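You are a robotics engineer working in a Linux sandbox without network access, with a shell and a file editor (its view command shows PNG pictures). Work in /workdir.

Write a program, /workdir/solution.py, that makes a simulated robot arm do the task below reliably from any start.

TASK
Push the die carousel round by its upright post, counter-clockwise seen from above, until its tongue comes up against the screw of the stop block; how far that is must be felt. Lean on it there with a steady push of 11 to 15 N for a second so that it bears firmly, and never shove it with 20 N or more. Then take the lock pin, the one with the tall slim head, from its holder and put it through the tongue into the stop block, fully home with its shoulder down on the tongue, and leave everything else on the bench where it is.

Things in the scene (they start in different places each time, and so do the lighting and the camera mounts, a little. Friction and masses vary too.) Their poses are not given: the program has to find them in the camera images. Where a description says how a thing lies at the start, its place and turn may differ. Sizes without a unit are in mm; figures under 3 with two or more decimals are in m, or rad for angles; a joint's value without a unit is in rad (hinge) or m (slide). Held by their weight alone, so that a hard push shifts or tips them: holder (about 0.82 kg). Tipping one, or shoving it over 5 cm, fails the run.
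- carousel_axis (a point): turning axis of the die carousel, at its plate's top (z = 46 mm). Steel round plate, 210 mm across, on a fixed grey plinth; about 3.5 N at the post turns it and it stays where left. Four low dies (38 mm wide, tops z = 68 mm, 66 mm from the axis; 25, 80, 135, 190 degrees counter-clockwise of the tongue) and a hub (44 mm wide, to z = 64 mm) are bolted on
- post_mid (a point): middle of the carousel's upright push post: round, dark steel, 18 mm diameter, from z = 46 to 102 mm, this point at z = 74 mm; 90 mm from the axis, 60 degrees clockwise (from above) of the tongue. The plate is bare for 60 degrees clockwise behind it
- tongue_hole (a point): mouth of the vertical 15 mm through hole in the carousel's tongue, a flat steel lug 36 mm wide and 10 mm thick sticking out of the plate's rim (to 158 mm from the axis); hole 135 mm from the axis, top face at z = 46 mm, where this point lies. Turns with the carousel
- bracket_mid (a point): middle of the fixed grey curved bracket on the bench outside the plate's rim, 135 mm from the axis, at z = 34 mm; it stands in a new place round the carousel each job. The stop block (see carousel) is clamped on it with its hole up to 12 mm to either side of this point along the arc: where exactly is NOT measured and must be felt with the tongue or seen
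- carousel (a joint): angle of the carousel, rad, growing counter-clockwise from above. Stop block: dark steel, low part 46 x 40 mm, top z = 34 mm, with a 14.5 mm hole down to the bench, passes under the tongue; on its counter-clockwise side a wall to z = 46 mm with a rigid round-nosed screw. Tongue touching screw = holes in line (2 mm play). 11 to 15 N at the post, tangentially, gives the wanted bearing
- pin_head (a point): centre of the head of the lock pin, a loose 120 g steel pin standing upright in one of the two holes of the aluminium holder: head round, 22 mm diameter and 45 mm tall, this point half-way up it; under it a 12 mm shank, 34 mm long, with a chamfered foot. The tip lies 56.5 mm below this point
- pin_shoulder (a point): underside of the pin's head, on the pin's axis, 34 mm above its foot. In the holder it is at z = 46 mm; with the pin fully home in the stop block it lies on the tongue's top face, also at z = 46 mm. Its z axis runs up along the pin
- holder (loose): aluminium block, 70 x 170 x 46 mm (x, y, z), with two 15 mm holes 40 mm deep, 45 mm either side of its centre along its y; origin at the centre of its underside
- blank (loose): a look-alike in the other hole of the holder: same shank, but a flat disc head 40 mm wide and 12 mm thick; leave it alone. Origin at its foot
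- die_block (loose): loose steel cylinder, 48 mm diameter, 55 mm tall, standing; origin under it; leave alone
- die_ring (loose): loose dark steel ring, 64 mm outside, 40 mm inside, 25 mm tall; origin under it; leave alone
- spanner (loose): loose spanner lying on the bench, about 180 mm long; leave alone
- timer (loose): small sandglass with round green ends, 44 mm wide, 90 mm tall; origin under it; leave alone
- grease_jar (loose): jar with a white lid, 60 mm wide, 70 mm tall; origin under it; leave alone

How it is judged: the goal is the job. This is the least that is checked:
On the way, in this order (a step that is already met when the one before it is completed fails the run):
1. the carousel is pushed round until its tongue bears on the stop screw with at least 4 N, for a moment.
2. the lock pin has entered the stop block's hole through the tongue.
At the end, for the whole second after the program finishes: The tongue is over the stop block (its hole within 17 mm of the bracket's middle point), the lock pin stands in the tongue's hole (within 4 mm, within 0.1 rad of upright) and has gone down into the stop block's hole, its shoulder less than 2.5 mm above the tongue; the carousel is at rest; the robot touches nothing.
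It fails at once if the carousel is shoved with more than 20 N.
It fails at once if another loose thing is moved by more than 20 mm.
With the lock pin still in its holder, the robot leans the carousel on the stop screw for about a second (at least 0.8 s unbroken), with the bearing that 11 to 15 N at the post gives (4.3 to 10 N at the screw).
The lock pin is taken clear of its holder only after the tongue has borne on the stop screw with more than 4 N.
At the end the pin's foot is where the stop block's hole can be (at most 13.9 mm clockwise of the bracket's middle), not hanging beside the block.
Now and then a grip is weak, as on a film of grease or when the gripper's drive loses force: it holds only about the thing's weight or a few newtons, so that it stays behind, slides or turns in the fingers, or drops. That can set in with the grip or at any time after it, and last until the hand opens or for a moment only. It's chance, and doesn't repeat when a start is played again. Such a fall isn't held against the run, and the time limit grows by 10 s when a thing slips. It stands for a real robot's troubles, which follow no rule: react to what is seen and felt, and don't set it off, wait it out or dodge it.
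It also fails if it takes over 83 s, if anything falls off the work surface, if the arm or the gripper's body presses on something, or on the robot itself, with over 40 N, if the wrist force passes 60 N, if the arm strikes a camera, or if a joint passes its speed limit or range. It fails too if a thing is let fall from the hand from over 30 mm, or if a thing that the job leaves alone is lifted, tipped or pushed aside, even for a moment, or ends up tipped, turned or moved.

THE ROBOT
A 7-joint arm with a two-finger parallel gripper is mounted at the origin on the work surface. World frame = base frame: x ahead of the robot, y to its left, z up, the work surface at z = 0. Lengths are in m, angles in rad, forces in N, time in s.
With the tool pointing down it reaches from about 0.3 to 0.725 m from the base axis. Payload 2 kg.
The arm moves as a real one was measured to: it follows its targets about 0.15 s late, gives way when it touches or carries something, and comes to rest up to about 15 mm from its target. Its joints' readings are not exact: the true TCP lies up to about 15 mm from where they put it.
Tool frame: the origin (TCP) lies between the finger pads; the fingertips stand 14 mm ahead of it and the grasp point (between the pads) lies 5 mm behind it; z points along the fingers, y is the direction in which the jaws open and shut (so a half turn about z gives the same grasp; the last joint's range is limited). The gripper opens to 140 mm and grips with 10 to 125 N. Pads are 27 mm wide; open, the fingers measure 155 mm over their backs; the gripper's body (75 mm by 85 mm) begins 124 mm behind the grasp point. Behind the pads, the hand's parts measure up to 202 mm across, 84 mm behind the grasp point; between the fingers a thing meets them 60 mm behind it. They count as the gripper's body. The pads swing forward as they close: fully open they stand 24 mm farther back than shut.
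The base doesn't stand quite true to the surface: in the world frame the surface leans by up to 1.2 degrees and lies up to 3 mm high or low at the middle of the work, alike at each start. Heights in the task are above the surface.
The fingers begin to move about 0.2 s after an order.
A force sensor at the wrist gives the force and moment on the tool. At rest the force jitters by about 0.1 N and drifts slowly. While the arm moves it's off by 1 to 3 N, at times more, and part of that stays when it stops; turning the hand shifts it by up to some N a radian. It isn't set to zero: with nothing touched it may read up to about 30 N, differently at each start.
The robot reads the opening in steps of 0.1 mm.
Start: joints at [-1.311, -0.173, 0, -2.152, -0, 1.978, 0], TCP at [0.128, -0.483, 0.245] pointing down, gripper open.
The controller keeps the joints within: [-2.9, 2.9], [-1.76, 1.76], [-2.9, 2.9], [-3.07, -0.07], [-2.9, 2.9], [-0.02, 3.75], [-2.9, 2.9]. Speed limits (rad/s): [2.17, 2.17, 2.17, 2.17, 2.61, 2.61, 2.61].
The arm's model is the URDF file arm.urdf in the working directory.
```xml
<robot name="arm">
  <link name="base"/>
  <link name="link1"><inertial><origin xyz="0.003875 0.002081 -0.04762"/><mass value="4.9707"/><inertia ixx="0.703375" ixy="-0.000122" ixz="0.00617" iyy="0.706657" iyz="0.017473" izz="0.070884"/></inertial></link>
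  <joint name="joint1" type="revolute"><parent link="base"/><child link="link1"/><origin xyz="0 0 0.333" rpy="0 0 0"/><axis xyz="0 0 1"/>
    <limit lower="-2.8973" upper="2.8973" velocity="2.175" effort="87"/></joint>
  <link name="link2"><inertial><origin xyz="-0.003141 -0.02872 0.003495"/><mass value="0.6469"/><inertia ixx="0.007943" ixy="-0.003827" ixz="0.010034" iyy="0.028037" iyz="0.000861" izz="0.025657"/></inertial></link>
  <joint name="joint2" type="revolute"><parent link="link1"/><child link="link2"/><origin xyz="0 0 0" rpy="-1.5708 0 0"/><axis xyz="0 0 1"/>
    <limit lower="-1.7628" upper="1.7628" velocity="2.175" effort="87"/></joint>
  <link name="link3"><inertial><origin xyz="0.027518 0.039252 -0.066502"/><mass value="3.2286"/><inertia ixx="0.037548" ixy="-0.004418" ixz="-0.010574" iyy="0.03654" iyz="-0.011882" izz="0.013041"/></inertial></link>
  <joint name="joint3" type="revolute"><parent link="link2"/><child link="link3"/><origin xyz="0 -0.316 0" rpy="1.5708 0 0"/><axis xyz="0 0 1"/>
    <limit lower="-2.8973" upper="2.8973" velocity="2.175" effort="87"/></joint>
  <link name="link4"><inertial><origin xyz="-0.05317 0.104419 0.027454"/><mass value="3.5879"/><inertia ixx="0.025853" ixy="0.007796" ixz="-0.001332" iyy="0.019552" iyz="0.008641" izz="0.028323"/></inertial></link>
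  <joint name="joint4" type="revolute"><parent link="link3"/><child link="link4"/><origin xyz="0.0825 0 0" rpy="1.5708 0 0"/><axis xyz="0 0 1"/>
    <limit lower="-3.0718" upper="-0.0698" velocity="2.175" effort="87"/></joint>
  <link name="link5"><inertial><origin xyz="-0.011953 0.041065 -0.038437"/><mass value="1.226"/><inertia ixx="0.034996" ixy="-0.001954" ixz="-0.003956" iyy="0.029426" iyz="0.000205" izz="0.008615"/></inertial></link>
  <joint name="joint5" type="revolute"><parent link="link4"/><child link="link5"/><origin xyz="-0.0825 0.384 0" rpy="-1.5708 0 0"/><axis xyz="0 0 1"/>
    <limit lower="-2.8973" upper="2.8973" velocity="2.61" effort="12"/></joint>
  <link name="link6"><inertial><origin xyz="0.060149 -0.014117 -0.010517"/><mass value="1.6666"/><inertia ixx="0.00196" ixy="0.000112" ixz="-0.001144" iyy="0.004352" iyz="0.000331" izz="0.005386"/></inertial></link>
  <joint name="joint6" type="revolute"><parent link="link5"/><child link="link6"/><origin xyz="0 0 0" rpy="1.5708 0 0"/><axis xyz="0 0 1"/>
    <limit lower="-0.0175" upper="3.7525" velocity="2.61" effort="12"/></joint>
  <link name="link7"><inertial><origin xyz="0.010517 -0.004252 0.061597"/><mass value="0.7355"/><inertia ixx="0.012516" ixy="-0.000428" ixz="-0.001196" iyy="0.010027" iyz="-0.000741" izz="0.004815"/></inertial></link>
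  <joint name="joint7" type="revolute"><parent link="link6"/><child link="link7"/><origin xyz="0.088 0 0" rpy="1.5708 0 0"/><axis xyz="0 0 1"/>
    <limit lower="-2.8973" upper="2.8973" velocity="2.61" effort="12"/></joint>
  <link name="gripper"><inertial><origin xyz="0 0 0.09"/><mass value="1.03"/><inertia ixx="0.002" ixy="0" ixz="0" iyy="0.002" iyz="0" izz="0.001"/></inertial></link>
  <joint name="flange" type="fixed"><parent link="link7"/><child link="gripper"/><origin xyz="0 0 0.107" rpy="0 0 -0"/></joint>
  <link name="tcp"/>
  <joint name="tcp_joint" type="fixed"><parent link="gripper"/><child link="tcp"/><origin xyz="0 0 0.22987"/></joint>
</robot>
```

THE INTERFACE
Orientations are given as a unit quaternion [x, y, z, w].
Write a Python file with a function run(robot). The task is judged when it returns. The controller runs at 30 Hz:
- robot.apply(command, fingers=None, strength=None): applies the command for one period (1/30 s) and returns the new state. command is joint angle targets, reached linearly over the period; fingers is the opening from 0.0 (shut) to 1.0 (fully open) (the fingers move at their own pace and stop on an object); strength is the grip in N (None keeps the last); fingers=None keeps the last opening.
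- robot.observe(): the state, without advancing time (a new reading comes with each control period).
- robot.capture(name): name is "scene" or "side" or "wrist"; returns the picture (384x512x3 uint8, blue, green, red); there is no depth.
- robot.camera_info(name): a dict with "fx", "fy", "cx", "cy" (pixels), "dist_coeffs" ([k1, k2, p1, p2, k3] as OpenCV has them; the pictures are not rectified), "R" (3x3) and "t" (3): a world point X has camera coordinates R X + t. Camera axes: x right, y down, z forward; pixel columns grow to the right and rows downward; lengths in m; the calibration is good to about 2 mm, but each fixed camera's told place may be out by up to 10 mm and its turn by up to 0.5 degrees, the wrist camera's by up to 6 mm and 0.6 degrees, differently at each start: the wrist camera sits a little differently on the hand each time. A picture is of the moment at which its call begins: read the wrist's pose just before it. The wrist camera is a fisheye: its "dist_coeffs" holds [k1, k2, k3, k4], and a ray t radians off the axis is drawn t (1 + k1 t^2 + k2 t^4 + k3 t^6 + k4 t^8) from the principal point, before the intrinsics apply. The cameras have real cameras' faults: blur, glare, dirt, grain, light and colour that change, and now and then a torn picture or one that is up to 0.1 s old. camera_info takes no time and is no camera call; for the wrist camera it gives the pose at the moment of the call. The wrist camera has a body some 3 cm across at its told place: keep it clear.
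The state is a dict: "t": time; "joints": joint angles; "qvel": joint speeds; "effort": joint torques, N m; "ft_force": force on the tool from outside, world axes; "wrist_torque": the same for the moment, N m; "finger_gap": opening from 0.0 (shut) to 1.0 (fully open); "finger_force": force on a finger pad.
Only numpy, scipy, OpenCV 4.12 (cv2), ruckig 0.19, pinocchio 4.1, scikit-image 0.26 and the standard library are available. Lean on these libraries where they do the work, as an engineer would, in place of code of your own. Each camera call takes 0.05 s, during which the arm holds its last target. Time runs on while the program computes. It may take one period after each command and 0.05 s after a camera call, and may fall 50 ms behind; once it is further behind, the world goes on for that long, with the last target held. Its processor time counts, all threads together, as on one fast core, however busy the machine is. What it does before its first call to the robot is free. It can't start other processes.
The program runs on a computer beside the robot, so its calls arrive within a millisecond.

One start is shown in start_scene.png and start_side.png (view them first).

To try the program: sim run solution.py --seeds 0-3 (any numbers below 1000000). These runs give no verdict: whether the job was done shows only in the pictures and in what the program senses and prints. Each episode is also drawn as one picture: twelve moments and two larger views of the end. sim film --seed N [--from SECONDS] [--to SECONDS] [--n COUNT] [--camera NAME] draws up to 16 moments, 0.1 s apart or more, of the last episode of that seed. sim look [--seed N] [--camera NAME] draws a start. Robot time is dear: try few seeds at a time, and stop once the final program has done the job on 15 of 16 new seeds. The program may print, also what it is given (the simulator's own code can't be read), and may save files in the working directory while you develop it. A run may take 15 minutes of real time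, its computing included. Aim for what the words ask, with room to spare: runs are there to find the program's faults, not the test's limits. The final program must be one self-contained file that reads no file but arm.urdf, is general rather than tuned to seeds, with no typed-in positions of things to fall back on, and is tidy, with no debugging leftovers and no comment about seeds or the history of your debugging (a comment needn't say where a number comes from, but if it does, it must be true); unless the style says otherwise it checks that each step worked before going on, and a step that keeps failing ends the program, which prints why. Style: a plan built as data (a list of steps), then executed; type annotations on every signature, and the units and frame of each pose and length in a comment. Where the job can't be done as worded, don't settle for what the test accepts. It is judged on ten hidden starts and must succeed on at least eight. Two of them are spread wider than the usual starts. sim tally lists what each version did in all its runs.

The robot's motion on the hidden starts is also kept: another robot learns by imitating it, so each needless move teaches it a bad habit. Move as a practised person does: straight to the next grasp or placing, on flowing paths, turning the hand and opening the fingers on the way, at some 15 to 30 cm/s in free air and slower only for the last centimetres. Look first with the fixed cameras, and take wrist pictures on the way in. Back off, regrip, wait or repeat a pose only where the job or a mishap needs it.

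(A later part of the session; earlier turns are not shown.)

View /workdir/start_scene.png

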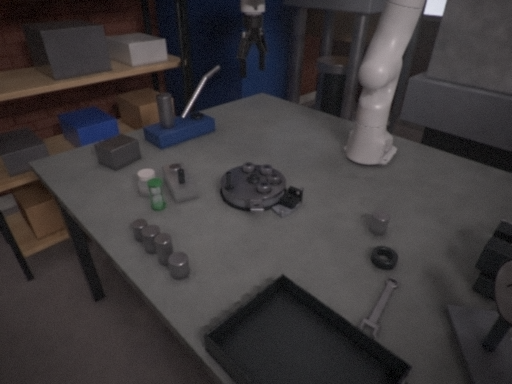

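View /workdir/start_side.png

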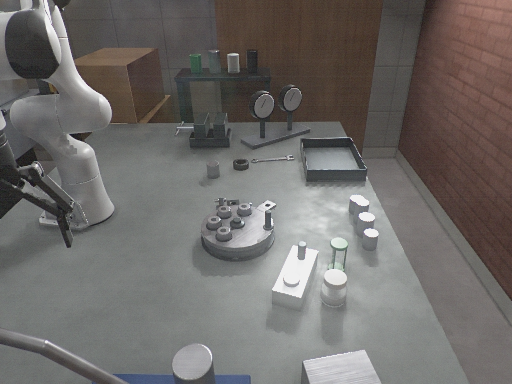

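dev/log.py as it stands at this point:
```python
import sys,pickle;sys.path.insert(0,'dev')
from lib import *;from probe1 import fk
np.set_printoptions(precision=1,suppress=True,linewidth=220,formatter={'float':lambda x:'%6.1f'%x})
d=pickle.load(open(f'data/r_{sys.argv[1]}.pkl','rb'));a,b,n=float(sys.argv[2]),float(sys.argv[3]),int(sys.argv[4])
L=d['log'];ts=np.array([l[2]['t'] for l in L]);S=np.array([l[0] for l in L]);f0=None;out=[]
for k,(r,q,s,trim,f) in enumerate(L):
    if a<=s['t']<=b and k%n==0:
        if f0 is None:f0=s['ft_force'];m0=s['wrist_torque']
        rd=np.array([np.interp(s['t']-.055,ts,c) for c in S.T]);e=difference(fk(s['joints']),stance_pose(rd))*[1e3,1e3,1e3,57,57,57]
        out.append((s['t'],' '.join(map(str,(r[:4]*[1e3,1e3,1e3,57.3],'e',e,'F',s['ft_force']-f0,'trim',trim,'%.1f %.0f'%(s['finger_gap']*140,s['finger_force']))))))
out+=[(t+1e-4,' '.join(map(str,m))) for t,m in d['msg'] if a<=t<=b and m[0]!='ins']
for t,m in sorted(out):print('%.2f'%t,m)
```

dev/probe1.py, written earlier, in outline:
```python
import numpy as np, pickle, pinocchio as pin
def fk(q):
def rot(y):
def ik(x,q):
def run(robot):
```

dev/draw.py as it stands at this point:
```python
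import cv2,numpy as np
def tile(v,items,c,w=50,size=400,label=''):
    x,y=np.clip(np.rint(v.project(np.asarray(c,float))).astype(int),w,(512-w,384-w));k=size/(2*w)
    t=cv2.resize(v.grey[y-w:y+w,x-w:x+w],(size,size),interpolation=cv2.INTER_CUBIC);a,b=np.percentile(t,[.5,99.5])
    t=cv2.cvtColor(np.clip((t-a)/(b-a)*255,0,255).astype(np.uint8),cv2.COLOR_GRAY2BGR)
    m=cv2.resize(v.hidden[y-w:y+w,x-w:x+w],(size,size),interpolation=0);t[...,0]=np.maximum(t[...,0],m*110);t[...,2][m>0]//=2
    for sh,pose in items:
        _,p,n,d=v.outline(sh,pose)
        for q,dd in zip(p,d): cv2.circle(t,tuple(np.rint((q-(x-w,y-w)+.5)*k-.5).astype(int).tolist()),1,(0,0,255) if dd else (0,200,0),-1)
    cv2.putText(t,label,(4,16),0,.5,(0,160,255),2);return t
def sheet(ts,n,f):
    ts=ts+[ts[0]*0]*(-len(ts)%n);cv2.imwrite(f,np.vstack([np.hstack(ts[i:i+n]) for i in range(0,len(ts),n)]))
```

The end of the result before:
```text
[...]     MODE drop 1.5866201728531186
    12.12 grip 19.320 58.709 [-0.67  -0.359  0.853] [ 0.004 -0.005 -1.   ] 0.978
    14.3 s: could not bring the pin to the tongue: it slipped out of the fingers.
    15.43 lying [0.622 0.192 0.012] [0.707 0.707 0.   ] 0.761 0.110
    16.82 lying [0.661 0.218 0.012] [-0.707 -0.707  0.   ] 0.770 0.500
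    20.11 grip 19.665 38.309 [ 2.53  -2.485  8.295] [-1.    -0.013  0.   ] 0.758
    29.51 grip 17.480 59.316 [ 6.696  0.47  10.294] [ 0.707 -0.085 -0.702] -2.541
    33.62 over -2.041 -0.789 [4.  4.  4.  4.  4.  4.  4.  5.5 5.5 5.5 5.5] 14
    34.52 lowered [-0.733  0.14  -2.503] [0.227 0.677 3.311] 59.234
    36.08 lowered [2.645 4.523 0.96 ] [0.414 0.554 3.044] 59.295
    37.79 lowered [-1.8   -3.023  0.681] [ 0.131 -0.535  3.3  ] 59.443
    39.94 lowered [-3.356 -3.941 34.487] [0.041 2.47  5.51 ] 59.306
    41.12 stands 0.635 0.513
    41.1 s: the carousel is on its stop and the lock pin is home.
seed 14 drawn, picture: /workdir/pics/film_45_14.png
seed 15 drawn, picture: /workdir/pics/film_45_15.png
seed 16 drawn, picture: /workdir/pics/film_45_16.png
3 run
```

```bash
cd /workdir; python3 dev/log.py 15 22 34 6; cat > dev/sl.py <<'E'
import sys,pickle;sys.path.insert(0,'dev')
from lib import *;from probe1 import fk;from draw import *
np.set_printoptions(precision=1,suppress=True,linewidth=250)
ts=[];PS=pin_shape();C=carousel_shape(False)
for sd in sys.argv[1:]:
    d=pickle.load(open(f'data/r_{sd}.pkl','rb'))
    tg,g=[(t,a) for t,a in d['msg'] if a[0]=='grip'][-1];to=[t for t,a in d['msg'] if a[0]=='over' and t>tg][0]
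    gr=pino.SE3(pino.rpy.rpyToMatrix(0,np.arctan2(g[4][0],g[4][2]),0),g[3]*MM*(1,0,1))*upright(-GRIP_HEIGHT*UP,0)
    tt=lambda k:d['pics'][k[0]][1]['t']
    A=[k for k in d['track'] if tg-3.5<tt(k)<tg];B=[k for k in d['track'] if tg<tt(k)<to]
    for k in A+B: print(sd,'%.1f'%tt(k),k[1],*[pino.SE3(p).act(HOLE if k[1]!='pin' else .024*UP)*1e3 for p in k[4:6] if p is not None])
    for k in [A[-6],A[-1],B[-4],B[-1]]:
        n,st,ci,im=d['pics'][k[0]];v=View(im,ci);v.pose=pino.SE3(k[3]);T=fk(st['joints'])
        ts.append(tile(v,[(PS,pino.SE3(k[5]))] if k[1]=='pin' else [(C,pino.SE3(k[5])),(PS,T*gr)],T.act(mm(-30,0,0)),35 if k[1]=='pin' else 65,480,'%.1f'%st['t']))
sheet(ts,4,'pics/w.png')
E
python3 dev/sl.py 15 16
```

View /workdir/pics/w.png

```text
22.01 [ 550.3 -313.5   70.4   71.1] e [   0.7   -0.6   -0.5    0.0   -0.1   -0.0] F [   0.0    0.0    0.0] trim [  -0.2   -1.1    0.4] 52.0 0
22.21 [ 550.3 -313.5   98.6   71.1] e [   0.5   -1.7   -1.8   -0.2   -0.1   -0.0] F [  -0.0   -0.8   -0.3] trim [  -0.7   -0.6    0.3] 52.0 0
22.46 [ 550.8 -313.8  137.6   71.1] e [  -0.7   -0.3   -2.3    0.0   -0.0   -0.1] F [  -0.2   -0.5    1.8] trim [  -0.7   -0.2    0.3] 52.0 0
22.71 [ 550.8 -314.2  142.5   71.1] e [   1.0    2.6    0.1    1.0   -0.4   -0.1] F [  -0.1   -0.5    0.8] trim [  -0.7   -0.5    0.6] 52.0 0
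22.96 [ 550.4 -314.7  142.5   71.1] e [  -0.2    2.4    0.0    1.1   -0.3   -0.2] F [  -0.1    0.0    1.3] trim [  -0.6   -1.0    0.6] 52.0 0
23.21 [ 551.0 -315.6  142.5   71.1] e [  -0.2    2.3    0.9    1.0   -0.5   -0.1] F [   0.5    0.3    1.2] trim [  -0.4   -1.5    0.4] 52.0 0
23.46 [ 551.5 -316.8  142.5   71.1] e [   0.5    1.4   -0.3    1.0   -0.6   -0.1] F [   0.6    0.5    1.1] trim [  -0.1   -1.9    0.2] 52.0 0
23.71 [ 552.3 -317.4  142.5   71.1] e [   0.6    0.8   -0.5    1.0   -0.6   -0.1] F [   0.4    0.5    1.4] trim [  -0.1   -2.1    0.4] 52.0 0
23.96 [ 553.3 -318.4  134.8   71.1] e [  -0.0   -0.2    0.5    0.3   -0.3   -0.1] F [   0.3    0.9    1.2] trim [  -0.1   -2.0    0.3] 52.0 0
24.21 [ 553.7 -319.8  121.2   71.1] e [  -0.4   -0.9    1.8    0.1   -0.1   -0.2] F [   0.2   -0.3    1.7] trim [  -0.0   -1.7    0.2] 52.0 0
24.46 [ 553.5 -320.2  106.6   71.1] e [   0.1    0.6    1.3    0.1   -0.1   -0.2] F [   0.1    0.3    1.3] trim [  -0.0   -1.6   -0.3] 52.0 0
24.71 [ 553.4 -320.2   91.5   71.1] e [  -0.4   -0.6    0.7    0.2   -0.1   -0.2] F [   0.2    0.0    1.8] trim [   0.0   -1.7   -0.5] 52.0 0
24.96 [ 553.4 -320.2   76.5   71.1] e [  -0.2    0.5    0.5    0.2   -0.1   -0.2] F [   0.1   -0.2    1.6] trim [   0.1   -1.6   -0.5] 52.0 0
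25.21 [ 553.6 -320.4   67.1   71.1] e [   0.9   -0.3    4.0   -0.1   -0.2   -0.0] F [  -0.2    0.9    2.8] trim [   0.0   -1.8   -0.7] 52.0 1
25.41 [ 553.7 -320.4   67.1   71.1] e [   1.4   -0.6    4.6   -0.1   -0.3    0.0] F [  -0.5    1.3    8.7] trim [  -0.3   -1.7   -1.2] 38.1 4
25.51 STEP bring the pin to the tongue
25.51 grip 18.055 60.55877832143693 [   9.8   -2.5   13.6] [   0.7   -0.0   -0.7] 1.240514984794025
25.61 [ 553.7 -320.4   68.0   71.1] e [   2.2   -1.1    5.3   -0.2   -0.4    0.0] F [  -1.0    2.6   10.5] trim [  -0.8   -1.3   -1.7] 18.1 61
25.81 [ 553.7 -320.4   87.4   71.1] e [   0.2    0.6   -4.0    0.2   -0.3   -0.2] F [  -0.0    0.2   -1.5] trim [  -1.3   -0.9   -2.1] 18.1 59
26.01 [ 553.7 -320.4  133.3   71.1] e [  -0.7   -0.2   -8.9    0.4   -0.2   -0.3] F [   0.5   -0.1   -0.4] trim [  -1.1   -1.1   -1.6] 18.1 59
26.21 [ 553.8 -319.6  174.3   71.1] e [  -0.2    0.4   -5.0    0.4   -0.3   -0.3] F [  -0.2   -0.6    1.7] trim [  -1.0   -1.0   -1.1] 18.1 59
26.41 [ 554.3 -300.8  186.4   71.1] e [  -0.2   -1.8   -3.8    0.0   -0.2   -0.2] F [  -0.0   -1.2    0.4] trim [  -0.9   -1.2   -0.6] 18.1 59
26.61 [ 554.7 -267.6  186.5   71.1] e [  -0.6   -2.7   -1.1   -0.4    0.1   -0.3] F [   0.1   -0.0    0.2] trim [  -0.7   -0.8   -0.1] 18.1 59
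26.81 [ 555.2 -234.0  186.5   71.1] e [  -0.5   -2.8   -0.4   -0.5    0.1   -0.2] F [   0.5   -0.2    0.2] trim [  -0.4   -0.5    0.2] 18.1 59
27.01 [ 555.6 -200.3  186.5   71.1] e [  -0.1   -2.5   -0.1   -0.6    0.1   -0.2] F [   0.2    1.1   -0.4] trim [  -0.3   -0.1    0.4] 18.1 59
27.21 [ 556.1 -166.6  186.5   71.1] e [  -0.2   -2.5   -0.0   -0.5    0.2   -0.2] F [  -0.1    0.0    0.7] trim [  -0.2    0.1    0.5] 18.1 59
27.41 [ 556.6 -132.8  186.5   71.1] e [  -0.3   -2.5   -0.1   -0.6    0.2   -0.2] F [   0.0    0.1    0.2] trim [  -0.1    0.3    0.5] 18.1 59
27.66 [ 557.2  -90.7  186.5   71.1] e [  -0.5   -3.3    0.0   -0.7    0.3   -0.1] F [  -0.3    0.6   -0.1] trim [   0.1    0.5    0.6] 18.1 59
27.91 [ 558.0  -48.6  186.5   71.1] e [  -0.4   -2.6   -0.1   -0.7    0.3   -0.0] F [  -0.0    0.7   -0.3] trim [   0.3    0.9    0.7] 18.1 59
28.16 [ 559.1   -6.8  186.5   71.1] e [  -0.4   -2.8    0.0   -0.7    0.3   -0.0] F [  -0.6    0.6   -0.8] trim [   0.6    1.3    0.8] 18.1 59
28.41 [ 559.7   35.3  186.5   71.1] e [  -0.2   -2.0   -0.2   -0.7    0.3    0.1] F [   0.2    0.6   -0.7] trim [   0.8    1.6    0.9] 18.1 59
28.66 [ 559.9   77.9  186.5   71.1] e [  -0.5   -2.0   -0.1   -0.7    0.3    0.2] F [  -1.4    1.7   -0.5] trim [   1.0    1.8    0.9] 18.1 59
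28.91 [ 560.1  120.4  186.4   71.1] e [  -0.9   -1.5    0.6   -0.6    0.2    0.2] F [  -0.4    0.9   -1.4] trim [   1.3    2.0    0.9] 18.1 59
29.16 [ 560.0  139.0  170.8   71.1] e [   0.2    1.3    2.0   -0.0    0.1    0.1] F [  -0.4    0.3   -0.3] trim [   1.6    2.1    0.5] 18.1 59
29.41 [ 559.7  141.9  138.9   71.1] e [   0.1    0.8    1.4   -0.1    0.1    0.1] F [  -0.8   -0.1   -2.1] trim [   1.3    1.6    0.2] 18.1 59
29.54 STEP put the pin home
29.54 over 1.240514984794025 -0.7851849061325897 [  10.0   10.0   10.0   10.0   10.0] 8
29.61 [ 559.8  143.7  127.1   71.1] e [   0.1    0.7    0.7   -0.1    0.1    0.0] F [  -0.3    0.0   -1.3] trim [   1.2    1.3    0.1] 18.1 59
29.81 [ 559.9  144.0  122.7   71.1] e [  -0.3   -0.1   -1.0   -0.2    0.1    0.0] F [   0.0    0.0   -0.3] trim [   1.3    1.0    0.1] 18.1 59
30.01 [ 560.0  144.2  118.4   71.1] e [  -0.3   -0.6   -0.6   -0.2    0.1   -0.0] F [   0.1    0.2    0.1] trim [   1.5    1.2    0.1] 18.1 59
30.21 [ 559.9  144.2  114.4   71.1] e [  -0.1   -0.6   -0.1   -0.1    0.1   -0.0] F [   0.0   -0.1   -0.2] trim [   1.5    1.5    0.1] 18.1 59
30.41 [ 560.1  144.1  108.3   71.1] e [  -0.4   -0.1    0.9   -0.1    0.1    0.0] F [  -0.2    0.0    0.1] trim [   1.5    1.5    0.1] 18.1 59
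30.61 [ 560.3  143.9  100.1   71.1] e [   0.8   -0.0    2.5    0.1   -0.1   -0.1] F [  -0.6   -0.6    4.9] trim [   1.5    1.5    0.1] 18.1 59
30.81 [ 560.1  143.9  102.7   71.1] e [   3.7    0.8    2.2    0.3   -0.3   -0.1] F [   0.1    0.1    0.9] trim [   1.5    1.5    0.1] 18.1 59
31.01 [ 560.2  143.8  100.0   71.1] e [   3.3    1.2    5.7    0.2   -0.2   -0.0] F [  -0.8   -0.8    5.8] trim [   1.5    1.5    0.1] 18.1 59
31.21 [ 560.1  143.8  101.3   71.1] e [   3.5    1.0    2.2    0.2   -0.2   -0.0] F [   0.1    0.2    0.2] trim [   1.5    1.5    0.1] 18.1 59
31.41 [ 560.1  143.8  100.5   71.1] e [   3.5    1.4    5.9    0.2   -0.2   -0.1] F [  -1.1   -0.6    6.1] trim [   1.5    1.5    0.1] 18.1 60
31.61 [ 560.1  143.8  100.1   71.1] e [   3.7    1.2    3.4    0.2   -0.2   -0.0] F [   0.2    0.1    0.6] trim [   1.5    1.5    0.1] 18.1 59
31.81 [ 560.1  143.8  101.5   71.1] e [   3.8    1.4    4.9    0.2   -0.2   -0.0] F [  -0.8   -0.2    5.0] trim [   1.5    1.5    0.1] 18.1 59
32.01 [ 560.1  143.8   99.1   71.1] e [   3.8    1.3    4.1    0.2   -0.2   -0.0] F [   0.1   -0.1    1.9] trim [   1.5    1.5    0.1] 18.1 59
32.21 [ 560.0  143.8  102.7   71.1] e [   4.0    1.3    4.0    0.2   -0.2   -0.0] F [   0.0   -0.1    2.0] trim [   1.5    1.5    0.1] 18.1 59
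32.41 [ 560.2  143.7   98.2   71.1] e [   3.8    1.3    5.1    0.2   -0.2   -0.0] F [   0.5   -0.2    4.6] trim [   1.5    1.5    0.1] 18.1 59
32.61 [ 560.0  143.8  102.7   71.1] e [   4.2    1.4    3.3    0.2   -0.3   -0.0] F [   0.2    0.1    0.7] trim [   1.5    1.5    0.1] 18.1 59
32.81 [ 560.1  143.7   98.3   71.1] e [   4.0    1.5    6.3    0.2   -0.2   -0.0] F [   0.1   -0.0    5.8] trim [   1.5    1.5    0.1] 18.1 59
33.01 [ 560.0  143.8  102.0   71.1] e [   4.3    1.4    2.7    0.2   -0.2   -0.0] F [   0.3    0.3    0.5] trim [   1.5    1.5    0.1] 18.1 59
33.21 [ 560.1  143.8   99.4   71.1] e [   4.1    1.5    6.6    0.2   -0.2   -0.0] F [  -0.3   -0.2    6.9] trim [   1.5    1.5    0.1] 18.1 59
33.41 [ 560.1  143.8  100.9   71.1] e [   4.4    1.4    2.7    0.2   -0.2   -0.0] F [   0.0    0.5    0.6] trim [   1.5    1.5    0.1] 18.1 59
33.61 [ 560.1  143.8  100.5   71.1] e [   4.2    1.5    5.9    0.2   -0.2   -0.0] F [  -0.2   -0.1    5.7] trim [   1.5    1.5    0.1] 18.1 59
33.81 [ 560.1  143.8  100.0   71.1] e [   4.4    1.4    3.3    0.2   -0.2   -0.0] F [  -0.1    0.1    0.4] trim [   1.5    1.5    0.1] 18.1 59
15 22.3 pin [ 551.2 -316.7   50.5] [ 550.6 -317.1   55.3]
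15 22.6 pin [ 550.  -316.5   47.2] [ 549.3 -317.2   54.4]
15 22.8 pin [ 550.3 -317.8   50. ] [ 549.8 -317.8   52.7]
15 23.1 pin [ 550.7 -319.6   50.8] [ 550.3 -319.2   53.2]
15 23.3 pin [ 551.2 -320.8   52.1] [ 550.7 -320.    53.4]
15 23.6 pin [ 551.8 -322.1   52.2] [ 551.7 -320.3   53.2]
15 23.8 pin [ 551.7 -323.8   52.4] [ 552.8 -322.3   55.3]
15 24.1 pin [ 552.  -323.7   54.7] [ 552.6 -323.    55.9]
15 24.3 pin [ 552.4 -323.5   55.4] [ 552.5 -323.1   55.8]
15 24.6 pin [ 552.5 -322.9   56.3] [ 552.4 -323.    55.8]
15 24.8 pin [ 552.4 -323.9   55.1] [ 552.5 -323.1   55.9]
15 25.1 pin [ 552.7 -324.1   54.8] [ 552.7 -323.3   55.9]
15 27.5 carousel [566.1 152.2  43.8]
15 27.8 carousel [569.5 147.6  48.6] [566.9 151.9  45.7]
15 28.0 carousel [567.8 150.   48.5] [566.9 151.5  46.7]
15 28.3 carousel [566.6 152.6  49. ] [566.7 151.9  47.3]
15 28.5 carousel [565.4 156.1  49. ] [566.2 152.7  47.5]
15 28.8 carousel [564.8 159.   48.8] [565.9 153.8  47.6]
15 29.0 carousel [564.7 161.   48. ] [565.4 156.7  48. ]
15 29.3 carousel [564.8 160.8  48.1] [565.1 159.8  47.9]
16 26.0 pin [ 404.5 -162.1   56.6]
16 26.3 pin [ 404.5 -162.1   56.6]
16 26.5 pin [ 403.8 -160.9   58.1] [ 404.  -160.5   56.6]
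16 26.8 pin [ 403.6 -160.    57.8] [ 403.7 -160.1   57.1]
16 27.0 pin [ 402.1 -159.6   54.6] [ 402.6 -159.9   57.1]
16 27.3 pin [ 401.5 -158.8   54.2] [ 402.  -159.4   57.6]
16 27.5 pin [ 402.5 -157.5   56.8] [ 402.2 -158.3   58.3]
16 27.8 pin [ 403.5 -156.5   58.2] [ 403.1 -157.6   59. ]
16 28.0 pin [ 404.2 -156.    58.7] [ 403.3 -157.5   58.9]
16 28.3 pin [ 404.7 -155.8   59.3] [ 403.3 -157.1   59.4]
16 28.5 pin [ 404.5 -155.8   59.1] [ 403.4 -156.9   59.4]
16 28.8 pin [ 405.2 -155.6   59.6] [ 404.2 -156.7   60. ]
16 29.0 pin [ 404.4 -156.5   61.7] [ 404.4 -156.5   60.1]
16 30.9 carousel [525.2 137.1  44. ] [524.2 136.1  45.8]
16 31.1 carousel [525.5 135.4  44.5] [524.9 134.7  46.1]
16 31.4 carousel [526.8 133.7  44.9] [526.5 133.9  46.3]
16 31.6 carousel [527.5 131.4  42.5] [527.8 132.5  45.7]
16 31.9 carousel [528.4 129.4  41.3] [529.2 130.9  45.5]
16 32.1 carousel [530.2 128.2  43.9] [530.7 129.4  45.6]
16 32.4 carousel [531.4 128.2  45.7] [531.8 128.3  46.3]
16 32.6 carousel [531.5 125.4  44.2] [532.5 127.7  46.5]
16 32.9 carousel [534.3 128.5  47.8] [533.5 127.3  46.9]
16 33.1 carousel [534.4 127.9  48.7] [534.4 127.1  47.4]
16 33.4 carousel [534.9 128.9  48.4] [534.  127.5  47.2]
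```

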